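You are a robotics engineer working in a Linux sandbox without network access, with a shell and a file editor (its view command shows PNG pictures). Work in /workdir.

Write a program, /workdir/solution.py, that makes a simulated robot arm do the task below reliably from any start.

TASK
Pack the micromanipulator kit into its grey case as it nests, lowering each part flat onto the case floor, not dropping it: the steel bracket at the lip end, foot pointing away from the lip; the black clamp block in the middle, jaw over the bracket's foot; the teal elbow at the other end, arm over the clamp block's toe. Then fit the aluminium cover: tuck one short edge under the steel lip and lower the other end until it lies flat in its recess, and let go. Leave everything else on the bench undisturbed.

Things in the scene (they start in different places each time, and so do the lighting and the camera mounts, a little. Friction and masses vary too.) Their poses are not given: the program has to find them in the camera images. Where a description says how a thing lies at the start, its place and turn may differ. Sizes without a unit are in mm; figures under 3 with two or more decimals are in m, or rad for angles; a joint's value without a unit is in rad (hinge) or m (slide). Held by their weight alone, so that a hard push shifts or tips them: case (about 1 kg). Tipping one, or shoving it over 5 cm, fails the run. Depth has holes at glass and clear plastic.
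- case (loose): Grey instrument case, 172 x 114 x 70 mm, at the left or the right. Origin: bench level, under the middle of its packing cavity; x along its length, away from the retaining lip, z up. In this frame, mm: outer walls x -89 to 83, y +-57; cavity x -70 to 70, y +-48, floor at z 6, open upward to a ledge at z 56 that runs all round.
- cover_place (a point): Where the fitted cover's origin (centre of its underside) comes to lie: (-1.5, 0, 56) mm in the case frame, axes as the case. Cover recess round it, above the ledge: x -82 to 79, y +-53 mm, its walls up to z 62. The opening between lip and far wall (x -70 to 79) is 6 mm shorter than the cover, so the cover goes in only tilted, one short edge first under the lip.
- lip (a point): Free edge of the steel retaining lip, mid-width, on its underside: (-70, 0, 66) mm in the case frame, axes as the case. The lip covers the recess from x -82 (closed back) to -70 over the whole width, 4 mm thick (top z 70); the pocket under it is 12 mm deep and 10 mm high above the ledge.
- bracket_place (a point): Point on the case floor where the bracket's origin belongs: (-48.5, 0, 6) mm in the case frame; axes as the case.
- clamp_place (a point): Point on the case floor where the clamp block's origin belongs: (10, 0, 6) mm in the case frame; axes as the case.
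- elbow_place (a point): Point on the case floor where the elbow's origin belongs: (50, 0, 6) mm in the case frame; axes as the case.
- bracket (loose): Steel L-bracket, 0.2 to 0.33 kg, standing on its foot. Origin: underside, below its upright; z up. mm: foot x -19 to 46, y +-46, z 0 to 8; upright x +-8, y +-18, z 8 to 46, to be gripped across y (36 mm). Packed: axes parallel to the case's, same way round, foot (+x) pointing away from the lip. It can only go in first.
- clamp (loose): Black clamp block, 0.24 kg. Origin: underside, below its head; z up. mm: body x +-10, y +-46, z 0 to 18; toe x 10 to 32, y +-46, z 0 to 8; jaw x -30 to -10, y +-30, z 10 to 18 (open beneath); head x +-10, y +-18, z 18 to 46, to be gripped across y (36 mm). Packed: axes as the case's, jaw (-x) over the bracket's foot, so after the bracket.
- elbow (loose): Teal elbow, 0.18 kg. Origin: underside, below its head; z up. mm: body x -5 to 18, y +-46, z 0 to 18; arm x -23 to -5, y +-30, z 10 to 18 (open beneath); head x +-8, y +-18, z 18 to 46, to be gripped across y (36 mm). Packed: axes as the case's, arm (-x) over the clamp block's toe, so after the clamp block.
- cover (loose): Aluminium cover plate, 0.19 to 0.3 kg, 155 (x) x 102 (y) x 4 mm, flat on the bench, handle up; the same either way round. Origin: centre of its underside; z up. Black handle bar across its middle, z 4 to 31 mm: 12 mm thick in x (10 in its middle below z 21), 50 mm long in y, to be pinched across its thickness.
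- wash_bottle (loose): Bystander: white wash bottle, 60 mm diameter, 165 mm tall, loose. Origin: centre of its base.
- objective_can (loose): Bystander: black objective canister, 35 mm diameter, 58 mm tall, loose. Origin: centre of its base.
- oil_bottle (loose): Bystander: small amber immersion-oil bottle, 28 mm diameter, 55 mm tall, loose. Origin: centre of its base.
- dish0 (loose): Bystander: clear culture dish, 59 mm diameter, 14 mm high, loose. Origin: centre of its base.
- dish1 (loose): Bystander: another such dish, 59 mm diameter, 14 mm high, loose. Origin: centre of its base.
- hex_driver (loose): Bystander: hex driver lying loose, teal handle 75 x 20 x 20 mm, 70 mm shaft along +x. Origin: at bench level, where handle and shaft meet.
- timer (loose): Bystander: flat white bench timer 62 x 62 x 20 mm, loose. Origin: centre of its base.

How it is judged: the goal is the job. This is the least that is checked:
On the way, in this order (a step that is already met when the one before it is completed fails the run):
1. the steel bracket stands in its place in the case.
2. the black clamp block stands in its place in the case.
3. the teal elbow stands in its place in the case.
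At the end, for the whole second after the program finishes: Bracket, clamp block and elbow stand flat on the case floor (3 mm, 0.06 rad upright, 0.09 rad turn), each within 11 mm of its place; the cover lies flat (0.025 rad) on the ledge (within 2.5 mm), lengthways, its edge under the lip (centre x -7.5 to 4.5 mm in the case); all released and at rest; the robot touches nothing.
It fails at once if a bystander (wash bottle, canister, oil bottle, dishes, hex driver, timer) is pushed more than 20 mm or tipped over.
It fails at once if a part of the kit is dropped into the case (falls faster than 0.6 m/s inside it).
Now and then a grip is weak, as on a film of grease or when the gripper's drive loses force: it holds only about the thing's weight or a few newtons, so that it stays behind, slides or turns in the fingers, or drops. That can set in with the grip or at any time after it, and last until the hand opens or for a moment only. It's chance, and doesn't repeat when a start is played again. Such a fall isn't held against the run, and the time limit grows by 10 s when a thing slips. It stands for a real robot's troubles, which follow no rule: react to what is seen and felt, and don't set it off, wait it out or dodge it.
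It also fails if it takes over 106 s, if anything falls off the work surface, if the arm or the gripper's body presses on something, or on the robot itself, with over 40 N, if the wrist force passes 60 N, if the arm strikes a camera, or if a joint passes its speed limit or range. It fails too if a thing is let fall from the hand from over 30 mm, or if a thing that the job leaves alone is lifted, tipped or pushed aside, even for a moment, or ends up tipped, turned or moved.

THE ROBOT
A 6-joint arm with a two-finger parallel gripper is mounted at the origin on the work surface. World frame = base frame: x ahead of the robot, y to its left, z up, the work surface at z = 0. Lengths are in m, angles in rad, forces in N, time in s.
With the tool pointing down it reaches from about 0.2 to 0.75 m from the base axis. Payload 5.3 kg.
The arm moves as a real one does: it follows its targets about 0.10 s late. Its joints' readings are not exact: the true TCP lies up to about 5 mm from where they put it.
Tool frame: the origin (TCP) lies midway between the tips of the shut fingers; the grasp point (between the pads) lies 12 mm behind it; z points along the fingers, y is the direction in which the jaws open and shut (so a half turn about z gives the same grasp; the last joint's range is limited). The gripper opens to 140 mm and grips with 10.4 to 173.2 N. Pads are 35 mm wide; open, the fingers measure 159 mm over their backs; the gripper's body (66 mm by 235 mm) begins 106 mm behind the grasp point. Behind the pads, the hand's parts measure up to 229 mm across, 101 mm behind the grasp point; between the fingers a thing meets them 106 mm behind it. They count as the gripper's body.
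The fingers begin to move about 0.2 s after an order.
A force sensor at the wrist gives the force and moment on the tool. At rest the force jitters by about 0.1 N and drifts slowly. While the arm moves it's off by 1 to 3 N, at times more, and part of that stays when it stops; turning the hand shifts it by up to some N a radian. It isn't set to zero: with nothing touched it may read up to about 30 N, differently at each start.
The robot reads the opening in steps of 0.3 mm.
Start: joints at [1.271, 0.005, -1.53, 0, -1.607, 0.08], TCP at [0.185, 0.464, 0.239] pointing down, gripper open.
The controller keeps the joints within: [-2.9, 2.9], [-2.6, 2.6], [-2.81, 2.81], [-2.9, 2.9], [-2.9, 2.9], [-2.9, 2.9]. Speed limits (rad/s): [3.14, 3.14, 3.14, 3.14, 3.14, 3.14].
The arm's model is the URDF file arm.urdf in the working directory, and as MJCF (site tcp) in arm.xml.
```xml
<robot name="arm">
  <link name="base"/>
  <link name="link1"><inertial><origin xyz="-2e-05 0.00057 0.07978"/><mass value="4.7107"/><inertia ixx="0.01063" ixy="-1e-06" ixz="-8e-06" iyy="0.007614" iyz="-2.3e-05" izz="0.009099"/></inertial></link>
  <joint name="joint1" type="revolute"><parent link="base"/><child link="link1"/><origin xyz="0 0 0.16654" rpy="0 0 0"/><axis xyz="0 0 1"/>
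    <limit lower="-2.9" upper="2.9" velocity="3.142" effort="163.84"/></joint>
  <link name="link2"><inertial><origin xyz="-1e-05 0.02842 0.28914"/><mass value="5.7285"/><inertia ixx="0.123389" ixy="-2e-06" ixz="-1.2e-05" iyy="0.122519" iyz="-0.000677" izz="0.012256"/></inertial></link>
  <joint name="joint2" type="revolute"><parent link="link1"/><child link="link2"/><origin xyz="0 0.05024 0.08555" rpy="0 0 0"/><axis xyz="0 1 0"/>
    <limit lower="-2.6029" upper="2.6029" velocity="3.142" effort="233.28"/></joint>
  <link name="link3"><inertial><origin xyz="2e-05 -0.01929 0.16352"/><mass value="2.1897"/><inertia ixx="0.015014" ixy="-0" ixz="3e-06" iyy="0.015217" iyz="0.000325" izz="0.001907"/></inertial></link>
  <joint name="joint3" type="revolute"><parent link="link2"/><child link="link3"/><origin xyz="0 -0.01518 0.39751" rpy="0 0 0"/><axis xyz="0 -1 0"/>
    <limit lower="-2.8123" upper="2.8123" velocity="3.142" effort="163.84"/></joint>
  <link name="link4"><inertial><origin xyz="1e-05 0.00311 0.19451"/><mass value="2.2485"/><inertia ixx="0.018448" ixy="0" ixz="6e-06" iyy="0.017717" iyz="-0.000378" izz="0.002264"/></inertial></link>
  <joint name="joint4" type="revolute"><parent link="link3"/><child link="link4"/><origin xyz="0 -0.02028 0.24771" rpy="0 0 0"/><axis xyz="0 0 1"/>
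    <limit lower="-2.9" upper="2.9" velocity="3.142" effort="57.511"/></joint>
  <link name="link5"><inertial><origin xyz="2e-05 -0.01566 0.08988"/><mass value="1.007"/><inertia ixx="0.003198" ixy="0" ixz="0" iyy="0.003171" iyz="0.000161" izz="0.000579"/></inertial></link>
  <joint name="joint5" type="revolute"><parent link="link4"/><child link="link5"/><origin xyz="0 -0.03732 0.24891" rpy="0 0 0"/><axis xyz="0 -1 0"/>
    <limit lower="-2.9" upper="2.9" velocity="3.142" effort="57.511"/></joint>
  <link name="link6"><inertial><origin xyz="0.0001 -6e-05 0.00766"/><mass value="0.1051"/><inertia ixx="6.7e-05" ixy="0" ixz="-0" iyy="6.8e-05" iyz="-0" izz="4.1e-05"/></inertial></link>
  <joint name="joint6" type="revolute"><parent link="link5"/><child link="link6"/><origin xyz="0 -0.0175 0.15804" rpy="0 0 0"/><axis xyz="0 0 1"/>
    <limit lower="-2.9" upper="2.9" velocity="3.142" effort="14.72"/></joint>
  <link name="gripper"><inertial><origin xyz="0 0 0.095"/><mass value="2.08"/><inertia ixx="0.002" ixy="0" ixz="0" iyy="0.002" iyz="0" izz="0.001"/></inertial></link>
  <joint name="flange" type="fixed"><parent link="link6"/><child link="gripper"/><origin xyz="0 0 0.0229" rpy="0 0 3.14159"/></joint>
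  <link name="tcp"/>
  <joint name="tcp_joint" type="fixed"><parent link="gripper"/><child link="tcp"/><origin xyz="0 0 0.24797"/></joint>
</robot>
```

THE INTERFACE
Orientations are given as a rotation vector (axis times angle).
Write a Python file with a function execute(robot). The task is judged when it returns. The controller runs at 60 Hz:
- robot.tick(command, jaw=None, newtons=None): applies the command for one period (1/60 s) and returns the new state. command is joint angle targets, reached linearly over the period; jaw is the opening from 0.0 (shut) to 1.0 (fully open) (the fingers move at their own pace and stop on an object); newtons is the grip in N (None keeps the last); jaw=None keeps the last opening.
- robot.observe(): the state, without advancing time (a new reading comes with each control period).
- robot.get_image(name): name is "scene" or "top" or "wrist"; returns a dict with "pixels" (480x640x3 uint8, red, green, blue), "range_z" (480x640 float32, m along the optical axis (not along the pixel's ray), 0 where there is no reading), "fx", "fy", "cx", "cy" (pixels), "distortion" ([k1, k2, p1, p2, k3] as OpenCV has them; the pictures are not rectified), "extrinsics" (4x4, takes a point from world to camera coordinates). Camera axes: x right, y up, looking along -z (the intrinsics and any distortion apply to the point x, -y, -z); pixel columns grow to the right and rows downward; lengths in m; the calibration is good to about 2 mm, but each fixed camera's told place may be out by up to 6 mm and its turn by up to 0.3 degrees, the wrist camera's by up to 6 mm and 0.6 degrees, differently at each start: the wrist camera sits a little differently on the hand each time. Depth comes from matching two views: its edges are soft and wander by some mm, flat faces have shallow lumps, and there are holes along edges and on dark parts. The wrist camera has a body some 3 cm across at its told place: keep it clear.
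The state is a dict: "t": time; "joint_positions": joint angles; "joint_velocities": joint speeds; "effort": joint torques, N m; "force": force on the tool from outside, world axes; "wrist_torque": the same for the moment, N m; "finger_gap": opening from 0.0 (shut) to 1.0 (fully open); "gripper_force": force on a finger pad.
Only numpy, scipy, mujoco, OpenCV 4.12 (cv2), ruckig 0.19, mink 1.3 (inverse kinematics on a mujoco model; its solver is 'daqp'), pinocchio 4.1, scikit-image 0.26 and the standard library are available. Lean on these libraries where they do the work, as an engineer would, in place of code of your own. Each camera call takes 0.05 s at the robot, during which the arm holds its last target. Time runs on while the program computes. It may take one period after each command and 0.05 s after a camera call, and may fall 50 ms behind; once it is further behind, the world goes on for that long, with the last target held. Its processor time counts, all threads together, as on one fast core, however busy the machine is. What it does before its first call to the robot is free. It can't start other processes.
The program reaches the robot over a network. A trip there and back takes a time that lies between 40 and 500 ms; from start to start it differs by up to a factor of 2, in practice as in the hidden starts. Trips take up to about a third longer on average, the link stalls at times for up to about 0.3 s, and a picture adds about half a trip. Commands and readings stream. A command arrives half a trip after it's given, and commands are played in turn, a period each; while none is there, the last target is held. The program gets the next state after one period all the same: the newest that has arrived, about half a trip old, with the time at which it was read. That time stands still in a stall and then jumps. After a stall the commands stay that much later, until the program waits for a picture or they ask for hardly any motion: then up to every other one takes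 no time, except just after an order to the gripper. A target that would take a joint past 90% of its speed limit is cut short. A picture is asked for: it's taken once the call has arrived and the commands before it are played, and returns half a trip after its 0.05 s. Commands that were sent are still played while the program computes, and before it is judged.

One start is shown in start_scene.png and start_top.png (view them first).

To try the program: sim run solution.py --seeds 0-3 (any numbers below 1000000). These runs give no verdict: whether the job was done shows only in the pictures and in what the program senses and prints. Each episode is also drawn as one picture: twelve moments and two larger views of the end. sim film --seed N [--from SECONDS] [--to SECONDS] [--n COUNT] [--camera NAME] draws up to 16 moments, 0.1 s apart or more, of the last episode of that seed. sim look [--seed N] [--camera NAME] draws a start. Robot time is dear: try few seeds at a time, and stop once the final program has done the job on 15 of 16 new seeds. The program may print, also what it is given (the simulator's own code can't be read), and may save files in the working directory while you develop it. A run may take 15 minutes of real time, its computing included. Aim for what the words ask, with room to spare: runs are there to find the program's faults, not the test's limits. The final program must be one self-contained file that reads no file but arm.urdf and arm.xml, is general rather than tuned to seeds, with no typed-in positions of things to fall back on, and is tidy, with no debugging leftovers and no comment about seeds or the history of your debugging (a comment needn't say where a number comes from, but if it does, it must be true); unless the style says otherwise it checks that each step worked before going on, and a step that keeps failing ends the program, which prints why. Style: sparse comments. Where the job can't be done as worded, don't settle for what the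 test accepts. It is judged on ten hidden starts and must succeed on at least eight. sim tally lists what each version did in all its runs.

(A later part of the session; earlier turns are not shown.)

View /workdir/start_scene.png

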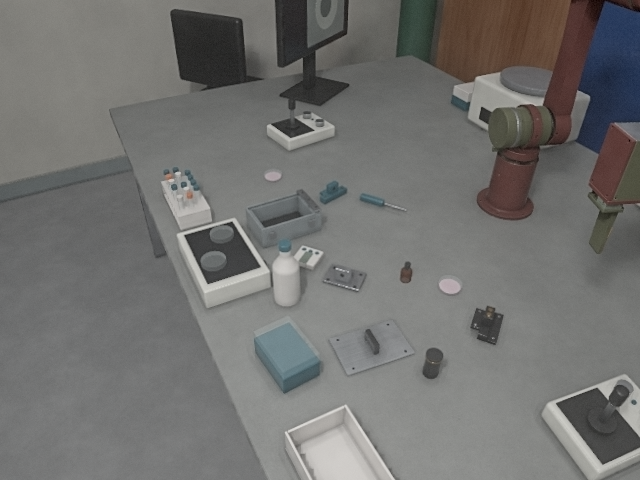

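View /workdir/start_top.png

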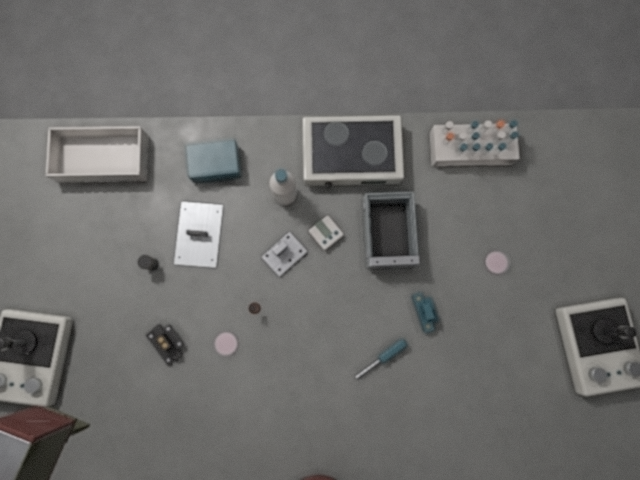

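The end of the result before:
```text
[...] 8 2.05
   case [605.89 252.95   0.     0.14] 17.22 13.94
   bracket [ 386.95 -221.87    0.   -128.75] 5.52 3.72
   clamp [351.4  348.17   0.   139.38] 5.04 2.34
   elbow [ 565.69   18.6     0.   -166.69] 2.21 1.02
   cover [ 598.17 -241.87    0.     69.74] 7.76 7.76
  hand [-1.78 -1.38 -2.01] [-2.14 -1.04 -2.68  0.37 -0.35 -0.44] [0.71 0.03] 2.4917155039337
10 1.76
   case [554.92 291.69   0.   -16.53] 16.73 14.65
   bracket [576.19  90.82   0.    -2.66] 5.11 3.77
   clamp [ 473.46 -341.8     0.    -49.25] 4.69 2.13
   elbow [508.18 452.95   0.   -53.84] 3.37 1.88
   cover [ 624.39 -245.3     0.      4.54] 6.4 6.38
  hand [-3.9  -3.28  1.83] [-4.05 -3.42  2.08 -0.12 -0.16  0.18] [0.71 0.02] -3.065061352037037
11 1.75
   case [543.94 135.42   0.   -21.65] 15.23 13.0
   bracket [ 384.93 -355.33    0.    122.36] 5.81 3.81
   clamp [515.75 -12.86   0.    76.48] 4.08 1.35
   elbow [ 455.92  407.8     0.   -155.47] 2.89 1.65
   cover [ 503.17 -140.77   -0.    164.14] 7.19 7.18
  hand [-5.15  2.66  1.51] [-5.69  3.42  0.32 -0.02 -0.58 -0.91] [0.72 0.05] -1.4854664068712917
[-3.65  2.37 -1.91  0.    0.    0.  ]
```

```bash
cd /workdir; cat > dev/p3.py <<'E'

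    def clutter(self, kit):
        """Points on everything but the kit, and the cells that aren't seen to be bare bench."""
        cells = np.c_[self.LOW + np.indices(self.SIZE).reshape(2, -1).T * self.CELL, self.tops]
        cells = cells[(self.heights.ravel() > 7 * MM) | self.unseen]
        for name, T in kit.items():
            p, shape = apply(inv(T), cells), SHAPES[name]
            cells = cells[((p < shape.low - 7 * MM) | (p > shape.high + 12 * MM))[:, :2].any(1)
                          | (p[:, 2] > shape.high[2] + 10 * MM)]
        return cells


def loose_poses(shape, points):
    """Rough poses, any way up, of a shape that a cluster of points may show."""
    rng = np.random.default_rng(0)
    a, b, c = points[rng.integers(len(points), size=(3, 150))]
    normals = np.cross(b - a, c - a)
    normals /= np.linalg.norm(normals, axis=1, keepdims=True) + 1e-12
    support = (abs(points @ normals.T - np.einsum("ij,ij->i", a, normals)) < 1.5 * MM).sum(0)
    normal = normals[np.argmax(support * (abs(normals[:, 2]) > 0.4))]
    plane = Rotation.align_vectors([normal * np.sign(normal[2])], [[0, 0, 1]])[0].as_matrix()
    angle = cv2.minAreaRect((points @ plane)[:, :2].astype(np.float32))[2]
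    frame = pose()
    frame[:3, :3] = plane
    frame = frame @ pose(yaw=np.radians(angle))
    low, high = np.percentile(apply(inv(frame), points), [1, 99], axis=0)
    for pitch, quarter in itertools.product((0, -np.pi / 2, np.pi / 2), range(4)):
        turn = pose(yaw=quarter * np.pi / 2, pitch=pitch)
        corners = apply(turn, shape.corners)
        shift = (low + high - corners.min(0) - corners.max(0)) / 2
        shift[2] = high[2] - corners[:, 2].max()
        yield frame @ pose(*shift) @ turn


# ---------------------------------------------------------------- arm

DOWN = pose(roll=np.pi)
STROKE = 140 * MM
GRIP_FORCE = 22.0
JOINT_MARGIN = 0.05


def hand_boxes(gap):
    """The room that fingers, slides, body and camera take up, in the tool's frame."""
    g = gap / 2 / MM
    return MM * np.array([
        (-17.5, 17.5, g, g + 10, -45, 0), (-17.5, 17.5, -g - 10, -g, -45, 0),
        (-17.5, 17.5, g, g + 14, -113, -45), (-17.5, 17.5, -g - 14, -g, -113, -45),
        (-29, 29, -g - 45, g + 45, -125, -109), (-33, 33, -118, 118, -250, -118),
        (33, 120, -40, 5, -235, -188)]).reshape(-1, 3, 2)


def open_fingers():
    pads = [(70, 73, -63, 0)]
    backs = [(73, 78 + 1.2 * k, -20 * k - 20, -20 * k) for k in range(5)]
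    return Shape(*[(-17.5, 17.5, *sorted((side * a, side * b)), low, high)
                   for side in (1, -1) for a, b, low, high in pads + backs])


class Arm:
    """Straight-line motion of the tool. Poses are world poses with the bench at z = 0."""

    def __init__(self, robot):
        self.robot = robot
        model = mujoco.MjModel.from_xml_path("arm.xml")
        self.limits = model.jnt_range[:, 1] - JOINT_MARGIN
        self.configuration = mink.Configuration(model)
        self.task = mink.FrameTask("tcp", "site", position_cost=1.0, orientation_cost=0.5, lm_damping=1e-6)
        self.state = robot.observe()
        self.q = np.array(self.state["joint_positions"])
        self.rest = self.q.copy()
        self.bench = 0.0
        self.target = self.coordinates(self.forward(self.q))
        self.jaw = 1.0
        self.holding = None
        self.lost_at = None

    def forward(self, q):
        self.configuration.update(np.array(q))
        return self.configuration.get_transform_frame_to_world("tcp", "site").as_matrix()

    def inverse(self, T, q, steps=2):
        self.configuration.update(q)
        self.task.set_target(mink.SE3.from_matrix(T))
        for _ in range(steps):
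            step = mink.solve_ik(self.configuration, [self.task], 1.0, "daqp", damping=1e-9, limits=[])
            self.configuration.integrate_inplace(step / max(1, 2 * abs(step).max()), 1.0)
        return self.configuration.q.copy()

    @staticmethod
    def heading(T):
        """Roughly the first and the last joint's angles for a tool pose."""
        base = np.arctan2(T[1, 3], T[0, 3]) + 0.04 / np.hypot(T[0, 3], T[1, 3])
        return base, (base - yaw_of(T @ DOWN) + np.pi) % (2 * np.pi) - np.pi

    def coordinates(self, T):
        """Place, yaw (unwrapped to suit the last joint) and tilt of a tool pose."""
        base, wrist = self.heading(T)
        tilt = Rotation.from_matrix((pose(yaw=wrist - base) @ T @ DOWN)[:3, :3]).as_rotvec()
        return np.r_[T[:3, 3], base - wrist, tilt[:2]]

    @staticmethod
    def matrix(c):
        T = pose(*c[:4])
        T[:3, :3] = T[:3, :3] @ Rotation.from_rotvec([c[4], c[5], 0]).as_matrix()
        return T @ DOWN

    def joints_for(self, T):
        """Joint angles for a tool pose, or None if it is out of reach."""
        q = self.rest.copy()
        q[[0, 5]] = self.heading(T)
        q = self.inverse(T, q, 8)
        reached = (abs(q) < self.limits).all() and max(difference(self.forward(q), T)) < MM
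        return q if reached else None

    @property
    def commanded(self):
        return raised(self.matrix(self.target), -self.bench)

    @property
    def reported(self):
        return raised(self.forward(self.state["joint_positions"]), -self.bench)

    @property
    def gap(self):
        return self.state["finger_gap"] * STROKE

    def tick(self):
        self.state = self.robot.tick(self.q, jaw=self.jaw, newtons=GRIP_FORCE)
        if self.holding and self.lost_at is None and self.gap < self.holding - 4 * MM:
            self.lost_at = self.reported

    def wait(self, seconds, until=lambda: False):
        for _ in range(round(seconds / DT)):
            self.tick()
            if until():
                return True
        return False

    def arrived(self):
        return difference(self.reported, self.commanded)[0] < 0.5 * MM

    def force(self):
        """The mean force over a short pause."""
        readings = []
        self.wait(0.1, lambda: readings.append(self.state["force"]))
        return np.mean(readings, 0)

    def move(self, *legs, blend=0.0, stop=lambda: False):
        """Run (pose, speed) legs, each begun blend before the last one ends. True if stopped short."""
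        origin = start = self.target
        timed, begin = [], 0.0
        for T, speed in legs:
            end = self.coordinates(raised(T, self.bench))
            change = end - start
            length = np.linalg.norm(change[:3])
            swing = np.diff([self.heading(self.matrix(c)) for c in (start, end)], axis=0)
            turn = max(abs(swing).max(), abs(change[3]), 2 * np.linalg.norm(change[4:]))
            cruise = max(length / speed, turn / min(1.9, 12 * speed), 0.02)
            ramp = 0.3 if speed > 0.1 else 0.15
            problem, profile = ruckig.InputParameter(1), ruckig.Trajectory(1)
            problem.current_position, problem.target_position = [0.0], [1.0]
            problem.max_velocity = [1 / cruise]
            problem.max_acceleration = [1 / cruise / ramp]
            problem.max_jerk = [1 / cruise / ramp / 0.1]
            ruckig.Ruckig(1).calculate(problem, profile)
            timed.append((begin, profile, change))
            begin += next(t for t in np.linspace(0, profile.duration, 40)
                          if (1 - profile.at_time(t)[0][0]) * (length + 0.1 * turn) <= blend + 1e-9)
            start = end
        for t in np.arange(DT, max(b + p.duration for b, p, _ in timed) + DT, DT):
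            self.target = origin + sum(c * p.at_time(np.clip(t - b, 0, p.duration))[0][0] for b, p, c in timed)
            q = self.inverse(self.matrix(self.target), self.q)
            if (abs(q) > self.limits + JOINT_MARGIN - 0.005).any():
                raise Failure("a joint would leave its range")
            self.q = q
            self.tick()
            if stop():
                return True
        return False

    def feel(self, legs, zero, limit):
        """Move until the force changes by limit or the hand is empty; True if either happened."""
        def stop():
            return self.lost_at is not None or np.linalg.norm(self.state["force"] - zero) > limit

        if self.move(*legs, stop=stop) or self.wait(1.5, lambda: stop() or self.arrived()) and stop():
            self.move((self.reported, 0.06))
            return True
        return False

    def open(self, gap, wait=True):
        self.holding = self.lost_at = None
        self.jaw = gap / STROKE
        if wait and not self.wait(2.5, lambda: abs(self.gap - gap) < 3 * MM):
            raise Failure("the fingers don't open")

    def grip(self, width):
        """Close the fingers; True if they stop on something of that width."""
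        self.jaw = 0.0
        self.wait(1.5, lambda: self.state["gripper_force"] > 0.8 * GRIP_FORCE or self.gap < width - 5 * MM)
        self.wait(0.1)
        self.holding = width
        return abs(self.gap - width) < 3.5 * MM


# ---------------------------------------------------------------- the job

PARTS = ("bracket", "clamp", "elbow")
FOOT = {"bracket": (-19 * MM, 46 * MM), "clamp": (-10 * MM, 32 * MM), "elbow": (-5 * MM, 18 * MM)}
# Width across the jaws, the jaws' turn from the thing's y axis, and the lowest that a fingertip may go.
HOLD = {name: (36 * MM, 0.0, 24 * MM) for name in PARTS} | {"cover": (12 * MM, np.pi / 2, 10 * MM)}
CAVITY_END, FLOOR, LEDGE, LIP_TOP = 70 * MM, 6 * MM, 56 * MM, 70 * MM
COVER_PLACE = pose(-1.5 * MM, 0, LEDGE)
COVER_EDGE = -77.5 * MM
COVER_TILT = np.radians(5)
APPROACH_GAP, RELEASE_GAP = 20 * MM, 12 * MM
CARRY_HEIGHTS = (92 * MM, 190 * MM)
JAM_FORCE, TOUCH_FORCE = 7.0, 4.0
ATTEMPTS = 5


class Mishap(Exception):
    """A slip or a jam, after which the thing must be found and picked up again."""


def tilted_cover(edge_x, edge_z, tilt=COVER_TILT):
    """The cover in the case's frame, by its leading edge."""
    return pose(edge_x, 0, edge_z, pitch=-tilt) @ pose(-COVER_EDGE)


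class Packer:
    def __init__(self, robot):
        fingers = open_fingers()
        self.robot, self.arm = robot, Arm(robot)
        view, tool = View(robot.get_image("wrist")), self.arm.commanded
        self.told_mount = inv(tool) @ view.camera
        seen = view.fit(fingers, tool, (3, 4, 5))
        if view.agreement(fingers, seen)[0] < 0.4:
            raise Failure("the wrist camera doesn't show the fingers")
        self.mount = inv(seen) @ view.camera
        survey = Survey(robot.get_image("top"))
        self.kit = survey.locate()
        self.clutter = survey.clutter(self.kit)
        self.packed = {}
        self.view = self.tool = self.held = None

    def report(self, text):
        print(f"{self.arm.state['t']:6.1f} s  {text}")

    # Seeing

    def look(self):
        self.arm.wait(0.25)
        self.view = View(self.robot.get_image("wrist"))
        tool = self.view.camera @ inv(self.told_mount)
        self.view.camera = tool @ self.mount
        self.arm.bench = self.view.level(tool[:3, 3])
        self.tool = raised(tool, -self.arm.bench)

    def see(self, name, guess, least=0.45):
        """The thing's pose near guess in the last picture, or None."""
        T = self.view.fit(SHAPES[name], guess, (2, 3, 4, 5) if name == "case" else range(6))
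        confirmed, refuted = self.view.agreement(SHAPES[name], T)
        return T if confirmed > least and refuted < 0.12 else None

    def see_case(self):
        T = self.see("case", self.kit["case"], 0.1)
        if T is None:
            guesses = (self.kit["case"] @ pose(x, y) for x, y in itertools.product((-0.015, 0, 0.015), repeat=2))
            T = next((T for T in (self.see("case", g, 0.2) for g in guesses) if T is not None), None)
        if T is None:
            raise Failure("the case is not where it was")
        self.kit["case"] = T
        self.kit.update({name: T @ place for name, place in self.packed.items()})

    def register(self):
        """Measure the case from close by, and move the whole survey to agree."""
        rough = self.kit["case"]
        self.travel(pose(*rough[:2, 3], 0.13, self.arm.heading(rough)[0]) @ DOWN)
        self.look()
        self.see_case()
        shift = pose(*(self.kit["case"] - rough)[:2, 3])
        self.clutter = apply(shift, self.clutter)
        self.kit.update({name: shift @ T for name, T in self.kit.items() if name != "case"})

    def stray_points(self, name):
        """The largest cluster of points in the last picture that nothing known accounts for."""
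        p = self.view.points(2)
        p = p[(p[:, 2] > 2.5 * MM) & (p[:, 2] < 0.14)]
        p = p[KDTree(self.clutter[:, :2]).query(p[:, :2])[0] > 7 * MM]
        for other, T in self.kit.items():
            if other != name:
                p = p[box_distance(SHAPES[other].boxes, apply(inv(T), p)) > 3 * MM]
        if len(p) < 100:
            return None
        cells = ((p[:, :2] - p[:, :2].min(0)) / (4 * MM)).astype(int)
        counts = np.zeros(cells.max(0) + 1)
        np.add.at(counts, tuple(cells.T), 1)
        labels = ndimage.label(ndimage.binary_dilation(counts > 2))[0][tuple(cells.T)]
        p = p[labels == np.argmax(np.bincount(labels, labels > 0))]
        return p if len(p) > 100 else None

    def search(self, name):
        """Find a thing that has fallen or shifted, whichever way up it lies."""
        shape, near = SHAPES[name], self.kit[name][:2, 3]
        self.arm.open(STROKE, wait=False)
        for height, turn in ((0.17, 0), (0.17, 1.2), (0.3, -1.2)):
            yaw = np.arctan2(near[1], near[0]) + turn
            self.travel(pose(*near, height, yaw) @ pose(-0.04) @ DOWN)
            self.look()
            if np.linalg.norm(near - self.kit["case"][:2, 3]) < 0.15:
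                self.see_case()
            points = self.stray_points(name)
            if points is None:
                continue
            near, scored = points[:, :2].mean(0), []
            for guess in (self.kit[name], self.goal(name), *loose_poses(shape, points)):
                T = self.view.fit(shape, guess)
                explained = np.mean(abs(box_distance(shape.boxes, apply(inv(T), points))) < 2.5 * MM)
                scored.append((explained - 2 * self.view.agreement(shape, T)[1], T))
            score, T = max(scored, key=lambda s: s[0])
            if score > 0.6:
                self.kit[name] = self.view.fit(shape, T)
                return
        raise Failure(f"the {name} is nowhere to be seen in a pose that the hand can take")

    # Planning

    def goal(self, name):
        """Where a thing belongs; the parts share the play that is left along the cavity evenly."""
        if name == "cover":
            return self.kit["case"] @ COVER_PLACE
        i, start = PARTS.index(name), -CAVITY_END
        if i:
            start = apply(self.packed[PARTS[i - 1]], SHAPES[PARTS[i - 1]].corners)[:, 0].max()
        play = CAVITY_END - start - sum(np.ptp(FOOT[n]) for n in PARTS[i:])
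        return self.kit["case"] @ pose(start + play / (4 - i) - FOOT[name][0], 0, FLOOR)

    def in_place(self, name):
        if name == "cover":
            self.face_cover()
        error = inv(self.goal(name)) @ self.kit[name]
        corners = SHAPES[name].corners
        x, _, z = (apply(error, corners) - corners).T
        flat = abs(error[2, 3]) < 1.5 * MM and tilt_of(error) < (0.015 if name == "cover" else 0.03)
        return (flat and np.linalg.norm(error[:2, 3]) < 6 * MM and abs(yaw_of(error)) < 0.06
                and (name not in PARTS[:2] or x.max() < 2.5 * MM))

    def face_cover(self):
        if (inv(self.kit["case"]) @ self.kit["cover"])[0, 0] < 0:
            self.kit["cover"] = self.kit["cover"] @ pose(yaw=np.pi)

    def room(self, name, tool, gaps):
        """The hand's clearance, as a share of what is wanted from clutter and from the kit."""
        boxes = np.vstack([hand_boxes(gap) for gap in gaps])
        to_tool, tips = inv(tool), apply(tool, np.array([c for b in boxes[:2] for c in itertools.product(*b)]))
        near = self.clutter[(np.linalg.norm(self.clutter[:, :2] - tool[:2, 3], axis=1) < 0.22)
                            & (self.clutter[:, 2] > tips[:, 2].min() - 12 * MM)]
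        shares = [1.0, tips[:, 2].min() / (6 * MM)]
        if len(near):
            shares.append(box_distance(boxes, apply(to_tool, near)).min() / (12 * MM))
        for other, T in self.kit.items():
            if other != name and np.linalg.norm(T[:2, 3] - tool[:2, 3]) < 0.2:
                edges = apply(to_tool @ T, SHAPES[other].edges[:, :3])
                edges = edges[np.linalg.norm(edges[:, :2], axis=1) < 0.03 + np.where(edges[:, 2] < -0.1, 0.1, 0.04)]
                distances = np.r_[box_distance(boxes, edges), box_distance(SHAPES[other].boxes, apply(inv(T), tips))]
                shares.append(distances.min() / (6 * MM))
        return min(shares)

    def plan_grasp(self, name, goal):
        """The tool's pose on the thing that suits both picking it up and setting it down, or None."""
        width, turn, lowest = HOLD[name]
        ends, options = (self.kit[name], goal), []
        for flip, pitch in itertools.product((0, np.pi), np.radians(np.arange(-48, 49, 8))):
            facing = pose(yaw=turn), pose(pitch=pitch) @ pose(yaw=flip) @ DOWN
            tools = [T @ facing[0] @ facing[1] for T in ends]
            lean = max(tilt_of(tool @ DOWN) for tool in tools)
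            wrists = [self.arm.q[5]] + [self.arm.heading(tool)[1] for tool in tools]
            if lean > 0.95:
                continue
            for x, up in itertools.product((0, -2, 2, -4, 4, -6, 6), (0, 4, 8)):
                cost = 0.5 * lean + 0.1 * abs(pitch) + 0.01 * abs(x) + 0.02 * up + 0.01 * abs(np.diff(wrists)).sum()
                z = lowest + (up + 17.5 * abs(np.sin(pitch))) * MM
                if z < SHAPES[name].high[2] - 8 * MM:
                    options.append((cost, (flip, pitch), facing[0] @ pose(x * MM, 0, z) @ facing[1]))
        best, best_score, reachable = None, -np.inf, {}
        for cost, key, grasp in sorted(options, key=lambda o: o[0]):
            if 1 - cost <= best_score:
                break
            if key not in reachable:
                reachable[key] = all(self.arm.joints_for(T @ grasp) is not None for T in ends)
            needed = max(best_score + cost, 0.3)
            if reachable[key] and (room := self.room(name, goal @ grasp, (width, width + RELEASE_GAP))) > needed:
                room = min(room, self.room(name, ends[0] @ grasp, (width + APPROACH_GAP,)))
                if room > needed:
                    best, best_score = grasp, room - cost
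        return best

    def free_spots(self, name, near):
        """Places on the bare bench with room for the thing, nearest first."""
        taken = [self.clutter] + [apply(T, SHAPES[n].faces[::5, :3]) for n, T in self.kit.items() if n != name]
        spots = np.mgrid[0.25:0.65:0.02, -0.48:0.49:0.02].reshape(2, -1).T
        spots = spots[abs(np.linalg.norm(spots, axis=1) - 0.48) < 0.17]
        spots = spots[KDTree(np.vstack(taken)[:, :2]).query(spots)[0] > SHAPES[name].radius + 15 * MM]
        if not len(spots):
            raise Failure(f"there is no room on the bench to set the {name} down")
        return spots[np.argsort(np.linalg.norm(spots - near, axis=1))]

    def plan(self, name):
        """A grasp, and a spot on the bench if the thing must first be turned there."""
        if name == "cover":
            self.face_cover()
        grasp = self.plan_grasp(name, self.goal(name))
        if grasp is not None:
            return grasp, None
        spots = self.free_spots(name, self.kit[name][:2, 3])
        for spot, turn in itertools.product(spots[:20:5], (0.8, -0.8)):
            stop = pose(*spot, 0, yaw_of(self.kit[name]) + turn)
            grasp = self.plan_grasp(name, stop)
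            if grasp is not None:
                return grasp, stop
        raise Failure(f"the hand cannot get at the {name}")

    # Moving

    def travel(self, tool, name=None):
        """Go to a pose above the things on the bench, with an empty hand or carrying name."""
        arm = self.arm
        boxes = hand_boxes(max(arm.gap, arm.jaw * STROKE))
        low = np.array([c for b in boxes[:2] for c in itertools.product(*b)])
        if name:
            low = np.vstack([low, apply(self.held, SHAPES[name].corners)])
        tall = self.clutter[self.clutter[:, 2] > LIP_TOP]
        for height in CARRY_HEIGHTS:
            ends = [raised(T, max(0, height - apply(T, low)[:, 2].min())) for T in (arm.commanded, tool)]
            line = [inv(arm.matrix(c)) for c in np.linspace(*map(arm.coordinates, ends), 30)[1:-1]]
            points = np.vstack([apply(T, tall) for T in line])
            points = points[np.linalg.norm(points, axis=1) < 0.2]
            gaps = box_distance(boxes, points)
            if name:
                gaps = np.minimum(gaps, box_distance(SHAPES[name].boxes, apply(inv(self.held), points)))
            if (gaps > 18 * MM).all():
                break
        arm.move((ends[0], 0.16), (ends[1], 0.4 if name else 0.55), (tool, 0.16), blend=8 * MM)

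    def check_hold(self, name):
        """Look at the thing in the hand; True if it sits as it did."""
        self.look()
        if self.arm.lost_at is not None or self.arm.gap < HOLD[name][0] - 4 * MM:
            self.lose(name)
        before, T = self.held, self.see(name, self.tool @ self.held)
        for pitch, sag in itertools.product((0, 0.35, -0.35, 0.7, -0.7), (8 * MM, 16 * MM)):
            if T is None:
                T = self.see(name, self.tool @ pose(z=sag - 0.012, pitch=pitch) @ pose(z=0.012) @ before)
        if T is None:
            return False
        self.held = inv(self.tool) @ T
        slide, turn = difference(inv(before), inv(self.held))
        return slide < 3.5 * MM and turn < 0.07

    def lose(self, name):
        tool = self.arm.reported if self.arm.lost_at is None else self.arm.lost_at
        self.kit[name] = tool @ self.held
        self.let_go(name)
        raise Mishap("it slipped out of the fingers")

    def let_go(self, name):
        self.arm.open(HOLD[name][0] + RELEASE_GAP)
        tool = self.arm.commanded
        self.arm.move((raised(tool, max(0.105 - tool[2, 3], 0.03)), 0.14))

    def touch_down(self, tool, zero):
        """Lower the last few mm, to just past tool, until the support is felt."""
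        for past in (1, 2.5, 4):
            if self.arm.feel([(raised(tool, -past * MM), 0.012)], zero, TOUCH_FORCE):
                return

    def pick(self, name):
        """Take the thing and lift it clear; return the spot where it must be turned first, if any."""
        arm, width = self.arm, HOLD[name][0]
        arm.open(width + APPROACH_GAP, wait=False)
        grasp, stop = self.plan(name)
        for _ in range(3):
            tool = self.kit[name] @ grasp
            self.travel(raised(tool, max(0.095 - tool[2, 3], 0.045)))
            self.look()
            T = self.see(name, self.kit[name], 0.25)
            if T is None:
                raise Mishap("it is not where it was seen")
            self.kit[name] = T
            grasp, stop = self.plan(name)
            if difference(tool, self.kit[name] @ grasp)[1] < 0.5:
                break
        tool, self.held = self.kit[name] @ grasp, inv(grasp)
        arm.move((raised(tool, arm.commanded[2, 3] - tool[2, 3]), 0.1), (tool, 0.1), blend=1 * MM)
        if not arm.grip(width):
            self.let_go(name)
            raise Mishap("the fingers did not close on it")
        if self.tucked(name):
            self.check_hold(name)
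            return None
        if self.kit[name][2, 3] < 3 * MM:
            arm.move((raised(tool, 20 * MM), 0.1))
        elif arm.feel([(raised(tool, max(LIP_TOP + 10 * MM - self.kit[name][2, 3], 20 * MM)), 0.04)],
                      arm.force(), 12.0) and arm.lost_at is None:
            self.let_go(name)
            raise Mishap("it is stuck")
        if not self.check_hold(name):
            self.set_down(name)
            raise Mishap("it moved in the fingers")
        return stop

    def tucked(self, name):
        """Whether this is the cover, lying with its edge already under the lip."""
        x, y, z = apply(inv(self.kit["case"]) @ self.kit[name], np.array([COVER_EDGE, 0, 0]))
        return name == "cover" and -0.085 < x < -0.068 and abs(y) < 0.005 and abs(z - LEDGE) < 0.005

    def set_down(self, name, stop=None):
        """Put the thing on the bench: at stop, else on the nearest free spot, as it hangs."""
        arm, corners = self.arm, SHAPES[name].corners
        T = arm.commanded @ self.held
        if stop is None:
            stop = T.copy()
            if self.kit[name][2, 3] > 3 * MM or np.linalg.norm((T - self.kit[name])[:2, 3]) > 20 * MM:
                stop[:2, 3] = next((s for s in self.free_spots(name, T[:2, 3]) if arm.joints_for(
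                    pose(*s - T[:2, 3]) @ arm.commanded) is not None), self.kit[name][:2, 3])
        if np.linalg.norm((T - stop)[:2, 3]) > MM or difference(T, stop)[1] > 0.01:
            self.travel(raised(stop, 20 * MM - apply(stop, corners)[:, 2].min()) @ inv(self.held), name)
            self.check_hold(name)
        T = arm.commanded @ self.held
        tool = raised(arm.commanded, -apply(T, corners)[:, 2].min())
        zero = arm.force()
        if not arm.feel([(raised(tool, 3 * MM), 0.025)], zero, JAM_FORCE):
            self.touch_down(tool, zero)
        self.kit[name] = upright(T)
        self.let_go(name)

    def route(self, name):
        """The thing's way into the case: runs of (pose, speed) in the case's frame, and its place."""
        place = inv(self.kit["case"]) @ self.goal(name)
        if name == "cover":
            outside, inside, low = -65 * MM, COVER_PLACE[0, 3] + COVER_EDGE, LEDGE + 2 * MM
            return [[(tilted_cover(outside, LIP_TOP + 8 * MM), 0.05)], [(tilted_cover(outside, low), 0.03)],
                    [(tilted_cover(inside, low), 0.02)], [(tilted_cover(inside, low, 0.0), 0.015)]], place
        # Pause just past the ledge, and where empty fingers would meet the head of a fallen part.
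        engaged = SHAPES[name].high[2] - inv(self.held)[2, 3]
        heights = (LIP_TOP + 8 * MM, LEDGE - 2 * MM, FLOOR + engaged - 2 * MM, FLOOR + 3 * MM)
        return [[(raised(place, z - FLOOR), speed)] for z, speed in zip(heights, (0.05, 0.035, 0.045, 0.03))], place

    def tool_for(self, T):
        return self.kit["case"] @ T @ inv(self.held)

    def line_up(self, name):
        """Bring the thing over its place, correcting until one picture shows it and the case aligned."""
        start = self.route(name)[0][0][0][0]
        self.travel(self.tool_for(start), name)
        for _ in range(4):
            if not self.check_hold(name):
                self.set_down(name)
                raise Mishap("it moved in the fingers")
            self.see_case()
            offset, turn = difference(self.arm.commanded, self.tool_for(start))
            self.arm.move((self.tool_for(start), 0.05))
            if offset < 1.2 * MM and turn < 0.012:
                return
        raise Failure(f"the {name} does not line up with the case")

    def insert(self, name):
        arm, tucked = self.arm, self.tucked(name)
        for _ in range(3):
            runs, place = self.route(name)
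            if tucked:
                self.see_case()
                edge = apply(inv(self.kit["case"]) @ self.tool @ self.held, np.array([COVER_EDGE, 0, 0]))
                runs[1], tucked = [(tilted_cover(edge[0], LEDGE + 2 * MM), 0.015)], False
            else:
                self.line_up(name)
            zero, done = arm.force(), [runs[0][0]]
            for run in runs[1:]:
                if arm.feel([(self.tool_for(T), speed) for T, speed in run], zero, JAM_FORCE):
                    break
                done += run
            else:
                self.touch_down(self.tool_for(place), zero)
                self.kit[name] = self.goal(name)
                self.let_go(name)
                return
            if arm.lost_at is not None:
                self.lose(name)
            self.report(f"{name}: met resistance, backing out")
            arm.move(*[(self.tool_for(T), 0.04) for T, _ in reversed(done)])
        raise Failure(f"the {name} keeps catching on the way in")

    def pack(self, name):
        for _ in range(ATTEMPTS):
            try:
                stop = self.pick(name)
                if stop is not None:
                    self.set_down(name, stop)
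                    self.report(f"{name}: turned on the bench for a better grasp")
                    continue
                self.insert(name)
                self.look()
                self.see_case()
                T = self.see(name, self.kit[name], 0.2)
                if T is None:
                    raise Mishap("it is not in its place")
                self.kit[name] = T
            except Mishap as mishap:
                self.report(f"{name}: {mishap}")
                self.look()
                T = self.see(name, self.kit[name])
                if T is None:
                    self.search(name)
                else:
                    self.kit[name] = T
            if self.in_place(name):
                self.packed[name] = inv(self.kit["case"]) @ self.kit[name]
                x, y, z = self.packed[name][:3, 3] / MM
                self.report(f"{name}: in place at ({x:.1f}, {y:.1f}, {z:.1f}) mm in the case, "
                            f"turn {yaw_of(self.packed[name]):.3f}, tilt {tilt_of(self.packed[name]):.3f}")
                return
        raise Failure(f"the {name} is not in its place after {ATTEMPTS} attempts")


def execute(robot):
    try:
        packer = Packer(robot)
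        packer.register()
        for name in (*PARTS, "cover"):
            packer.pack(name)
    except Failure as failure:
        print(f"Stopped: {failure}")
E
python - <<'E'
s=open('dev/p1.py').read()+open('dev/p2.py').read()+open('dev/p3.py').read()
s=s.replace("from scipy.spatial.transform","from scipy.spatial import KDTree\nfrom scipy.spatial.transform")
s=s.replace("""        self.points, cells = p[keep], np.ravel""","""        z, cells = p[keep, 2], np.ravel""").replace("np.bincount(cells, self.points[:, 2], len(count))","np.bincount(cells, z, len(count))")
s=s.replace("""astype(np.float32)

    def guesses""","""astype(np.float32)
        self.unseen = ndimage.binary_opening((count == 0).reshape(self.SIZE)).ravel()
        self.tops = np.zeros(len(count))
        np.maximum.at(self.tops, cells, z)

    def guesses""")
open('solution.py','w').write(s)
E
cat > dev/mk.py <<'E'
# builds dev/dbg.py = solution + logging
s=open('/workdir/solution.py').read()
s+='''
import pickle,time,traceback
_LOG={'looks':[],'ticks':[]}
def _d(T): return np.round(np.r_[T[:3,3]*1000,np.degrees(Rotation.from_matrix(T[:3,:3]).as_euler('ZYX'))],1).tolist()
def _wrap(cls,n,f):
    o=getattr(cls,n)
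    def w(self,*a,**k):
        t=time.process_time(); r=o(self,*a,**k); f(self,a,r,time.process_time()-t); return r
    setattr(cls,n,w)
def _see(self,a,r,t):
    ag=None if r is None else np.round(self.view.agreement(SHAPES[a[0]],r),2)
    _LOG.setdefault('txt',[]).append(f"{self.arm.state['t']:.1f} see {a[0]} {None if r is None else _d(r)} {ag} from {_d(a[1])}")
_wrap(Packer,'see',_see)
_wrap(Packer,'check_hold',lambda s,a,r,t:_LOG['txt'].append(f"{s.arm.state['t']:.1f} hold {r} {_d(DOWN@s.held)}"))
_wrap(Packer,'plan',lambda s,a,r,t:_LOG['txt'].append(f"{s.arm.state['t']:.1f} plan {a[0]} {_d(r[0]@DOWN)} {r[1] is not None} cpu {t:.2f}"))
_wrap(Packer,'report',lambda s,a,r,t:_LOG['txt'].append(f"{s.arm.state['t']:.1f} REPORT {a[0]}"))
_wrap(Arm,'feel',lambda s,a,r,t:_LOG['txt'].append(f"{s.state['t']:.1f} feel {r} z {s.commanded[2,3]*1000:.1f} dF {np.round(s.state['force']-a[1],1)}"))
_wrap(Arm,'tick',lambda s,a,r,t:_LOG['ticks'].append((s.q.copy(),s.state)))
_ex=execute
def execute(robot):
    class R:
        def __getattr__(s,n): return getattr(robot,n)
        def get_image(s,n):
            im=robot.get_image(n); _LOG['looks'].append((n,robot.observe()['t'],im)); return im
    try: _ex(R())
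    except Exception: print(traceback.format_exc())
    pickle.dump(_LOG,open('/workdir/data/last.pkl','wb')); open('/workdir/data/last.txt','w').write('\\n'.join(_LOG['txt']))
'''
import sys
if len(sys.argv)>1: s+=open(sys.argv[1]).read()
open('/workdir/dev/dbg.py','w').write(s)
E
cat > dev/go.sh <<'E'
#!/bin/bash
cd /workdir; python dev/mk.py $INJ
for s in "$@"; do sim run dev/dbg.py --seeds $s | grep -v '^1 run'; mv data/last.pkl data/run_$s.pkl; mv data/last.txt data/run_$s.txt; done
E
chmod +x dev/go.sh; dev/go.sh 0; cat data/run_0.txt
```

```text
seed 0: ran (71.43 s, 1.5 s of it while the program computed)
  peaks (forces smoothed over 0.04 s; joint_speed as a share of its limit): {'wrist_N': 9.04, 'joint_speed': 0.66}
  printed:
      16.3 s  bracket: in place at (-47.6, 0.6, 5.7) mm in the case, turn 0.000, tilt 0.001
      32.8 s  clamp: in place at (11.4, 0.2, 5.9) mm in the case, turn -0.006, tilt 0.002
      45.6 s  elbow: in place at (50.7, 0.6, 6.0) mm in the case, turn -0.001, tilt 0.002
      56.9 s  cover: met resistance, backing out
      62.6 s  cover: met resistance, backing out
      68.8 s  cover: met resistance, backing out
    Stopped: the cover keeps catching on the way in
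seed 0 drawn, picture: /workdir/pics/film_13_0.png
3.2 see case [556.5, 166.2, 0.5, -22.1, 0.0, 0.0] [0.94 0.01] from [561.6, 168.5, 0.0, -22.3, 0.0, 0.0]
3.2 plan bracket [2.0, 0.0, 24.0, 0.0, 0.0, -0.0] False cpu 0.03
5.2 see bracket [506.4, -19.9, 0.1, -80.9, 0.1, -0.0] [0.98 0.  ] from [504.6, -18.4, 0.0, -81.8, 0.0, 0.0]
5.2 plan bracket [2.0, 0.0, 24.0, 0.0, 0.0, -0.0] False cpu 0.03
7.8 see bracket [506.5, -19.7, 19.2, -81.1, 0.2, -0.1] [0.84 0.01] from [505.8, -20.0, 18.9, -80.9, 0.2, -0.1]
7.8 hold True [-2.1, 0.7, -23.8, -0.2, 0.0, 0.0]
10.2 see bracket [511.5, 185.4, 79.6, -22.1, -0.0, 0.2] [0.82 0.04] from [511.4, 185.4, 79.7, -22.2, 0.1, 0.1]
10.2 hold True [-2.0, 0.7, -23.8, -0.2, -0.1, 0.1]
10.2 see case [557.0, 166.2, 0.5, -22.0, 0.0, 0.0] [0.53 0.  ] from [556.5, 166.2, 0.5, -22.1, 0.0, 0.0]
11.9 feel False z 78.3 dF [ 0.  -0.1 -1.3]
12.9 feel False z 50.5 dF [-0.1  0.  -1.2]
13.9 feel False z 33.3 dF [-0.3  0.3 -0.8]
14.7 feel True z 30.0 dF [-1.4 -0.6  7.4]
16.3 see case [556.9, 166.4, 0.4, -22.1, 0.0, 0.0] [0.74 0.  ] from [557.0, 166.2, 0.5, -22.0, 0.0, 0.0]
16.3 see bracket [513.0, 184.9, 6.1, -22.1, 0.1, -0.0] [0.95 0.01] from [512.1, 184.4, 6.5, -22.0, 0.0, 0.0]
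16.3 REPORT bracket: in place at (-47.6, 0.6, 5.7) mm in the case, turn 0.000, tilt 0.001
16.3 plan clamp [0.0, 0.0, 24.0, 180.0, 0.0, -0.0] False cpu 0.03
18.7 see clamp [507.2, -454.8, 0.0, 106.9, 0.3, -0.1] [0.91 0.  ] from [508.6, -453.6, -0.0, 106.1, 0.0, 0.0]
18.7 plan clamp [0.0, 0.0, 24.0, 180.0, 0.0, -0.0] False cpu 0.02
21.3 see clamp [506.8, -453.8, 18.4, 107.2, -0.2, 0.3] [0.68 0.03] from [506.6, -454.5, 18.1, 106.9, 0.2, -0.0]
21.3 hold True [-0.7, 0.4, -23.7, -179.6, -0.4, 0.3]
25.3 see clamp [567.3, 162.1, 80.4, -22.2, -0.0, 0.3] [0.7  0.05] from [567.4, 161.9, 80.4, -22.2, -0.1, 0.0]
25.3 hold True [-0.5, 0.3, -23.7, -179.6, -0.4, 0.6]
25.3 see case [555.9, 165.0, 0.1, -22.1, 0.0, 0.0] [0.38 0.01] from [556.9, 166.4, 0.4, -22.1, 0.0, 0.0]
26.1 see clamp [565.9, 161.4, 77.6, -22.1, 0.2, 0.0] [0.7  0.05] from [566.0, 161.5, 77.6, -22.0, 0.0, 0.0]
26.1 hold True [-0.4, 0.3, -23.7, -179.7, -0.2, 0.6]
26.1 see case [555.8, 164.9, 0.1, -22.1, 0.0, 0.0] [0.39 0.01] from [555.9, 165.0, 0.1, -22.1, 0.0, 0.0]
28.1 feel False z 77.8 dF [ 0.   0.1 -0.3]
29.4 feel False z 50.1 dF [-0.1 -0.3 -0.8]
30.4 feel False z 32.8 dF [ 0.3 -0.2 -1.2]
31.2 feel True z 30.0 dF [-0.9 -0.7  5.4]
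32.8 see case [555.9, 165.0, 0.2, -22.1, 0.0, 0.0] [0.53 0.  ] from [555.8, 164.9, 0.1, -22.1, 0.0, 0.0]
32.8 see clamp [566.6, 160.9, 6.1, -22.4, 0.1, -0.0] [0.91 0.  ] from [565.7, 160.9, 6.1, -22.1, 0.0, 0.0]
32.8 REPORT clamp: in place at (11.4, 0.2, 5.9) mm in the case, turn -0.006, tilt 0.002
32.8 plan elbow [-4.0, 0.0, 24.0, 180.0, 0.0, -0.0] False cpu 0.04
34.5 see elbow [515.2, 372.4, 0.1, -58.3, -0.3, 0.0] [0.95 0.  ] from [516.7, 376.5, 0.0, -59.2, 0.0, 0.0]
34.5 plan elbow [-4.0, 0.0, 24.0, 180.0, 0.0, -0.0] False cpu 0.04
37.1 see elbow [514.5, 371.3, 18.5, -57.9, -1.2, 0.3] [0.67 0.03] from [514.7, 372.0, 18.2, -58.3, -0.3, -0.1]
37.1 hold True [-4.4, 0.6, -23.7, -179.5, -0.9, 0.4]
39.6 see elbow [602.8, 146.3, 79.1, -22.1, -0.1, 0.0] [0.65 0.05] from [602.8, 146.2, 79.2, -22.0, -0.0, -0.0]
39.6 hold True [-4.4, 0.5, -23.8, -179.6, -0.9, 0.4]
39.6 see case [555.9, 164.8, 0.2, -22.1, 0.0, 0.0] [0.49 0.  ] from [555.9, 165.0, 0.2, -22.1, 0.0, 0.0]
41.2 feel False z 78.0 dF [ 0.2 -0.4 -0.6]
42.2 feel False z 50.2 dF [ 0.3 -0.1 -0.2]
43.2 feel False z 33.0 dF [ 0.5  0.1 -0.5]
43.9 feel True z 30.4 dF [-0.8 -1.   6. ]
45.6 see case [556.0, 164.7, 0.0, -22.1, 0.0, 0.0] [0.54 0.  ] from [555.9, 164.8, 0.2, -22.1, 0.0, 0.0]
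45.6 see elbow [603.2, 146.2, 6.1, -22.2, -0.1, 0.0] [0.84 0.  ] from [602.5, 145.8, 6.2, -22.1, 0.0, 0.0]
45.6 REPORT elbow: in place at (50.7, 0.6, 6.0) mm in the case, turn -0.001, tilt 0.002
45.6 plan cover [0.0, 0.0, 10.0, -90.0, 0.0, -0.0] False cpu 0.02
48.5 see cover [557.1, -276.0, 0.1, 65.5, -0.0, -0.0] [0.89 0.  ] from [557.1, -276.4, 0.0, 63.9, 0.0, 0.0]
48.5 plan cover [0.0, 0.0, 10.0, -90.0, 0.0, -0.0] False cpu 0.02
51.2 see cover [556.2, -275.2, 18.3, 65.6, -0.0, 0.0] [0.82 0.  ] from [556.4, -276.0, 18.1, 65.5, -0.0, 0.1]
51.2 hold True [-0.5, 0.6, -9.8, 90.1, -0.0, -0.0]
54.3 see cover [567.6, 159.8, 85.5, -22.3, -4.8, 0.3] [0.79 0.03] from [567.7, 159.8, 85.4, -22.2, -5.0, 0.0]
54.3 hold True [-0.4, 0.6, -9.8, 90.0, 0.2, 0.3]
54.3 see case [556.7, 165.2, 0.0, -22.0, 0.0, 0.0] [0.27 0.  ] from [556.0, 164.7, 0.0, -22.1, 0.0, 0.0]
56.0 feel False z 74.4 dF [-0.  -0.  -0.1]
56.9 feel True z 71.1 dF [ 2.7 -1.4  0.5]
56.9 REPORT cover: met resistance, backing out
59.0 see cover [568.7, 161.0, 87.8, -21.8, -5.2, 0.2] [0.79 0.02] from [568.7, 161.0, 87.8, -21.9, -5.1, 0.2]
59.0 hold True [-0.4, 0.6, -9.8, 90.1, 0.2, 0.3]
59.0 see case [553.4, 166.7, -0.0, -21.9, 0.0, 0.0] [0.28 0.01] from [556.7, 165.2, 0.0, -22.0, 0.0, 0.0]
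59.9 see cover [564.1, 160.8, 81.6, -22.1, -4.7, -0.2] [0.8  0.02] from [564.0, 160.8, 81.6, -22.0, -4.8, -0.2]
59.9 hold True [-0.4, 0.8, -9.7, 90.1, 0.2, 0.3]
59.9 see case [553.6, 166.6, -0.0, -21.9, 0.0, 0.0] [0.27 0.  ] from [553.4, 166.7, -0.0, -21.9, 0.0, 0.0]
61.7 feel False z 74.4 dF [ 0.2 -0.1 -0.3]
62.6 feel True z 70.9 dF [ 3.1 -1.7  1.4]
62.6 REPORT cover: met resistance, backing out
64.7 see cover [565.6, 162.5, 88.0, -21.8, -5.2, 0.2] [0.79 0.02] from [565.7, 162.5, 88.0, -21.8, -5.2, 0.2]
64.7 hold True [-0.4, 0.7, -9.8, 90.1, 0.2, 0.3]
64.7 see case [551.0, 167.9, -0.0, -21.8, 0.0, 0.0] [0.28 0.01] from [553.6, 166.6, -0.0, -21.9, 0.0, 0.0]
65.5 see cover [561.6, 162.7, 82.3, -22.0, -4.8, -0.2] [0.79 0.03] from [561.6, 162.7, 82.3, -21.9, -4.8, -0.2]
65.5 hold True [-0.4, 0.7, -9.7, 90.0, 0.2, 0.3]
65.5 see case [551.3, 167.8, -0.0, -21.8, 0.0, 0.0] [0.27 0.  ] from [551.0, 167.9, -0.0, -21.8, 0.0, 0.0]
67.8 feel False z 74.4 dF [-0.2 -0.3  0.5]
68.8 feel True z 71.3 dF [-0.2  0.2  0.1]
68.8 REPORT cover: met resistance, backing out
```

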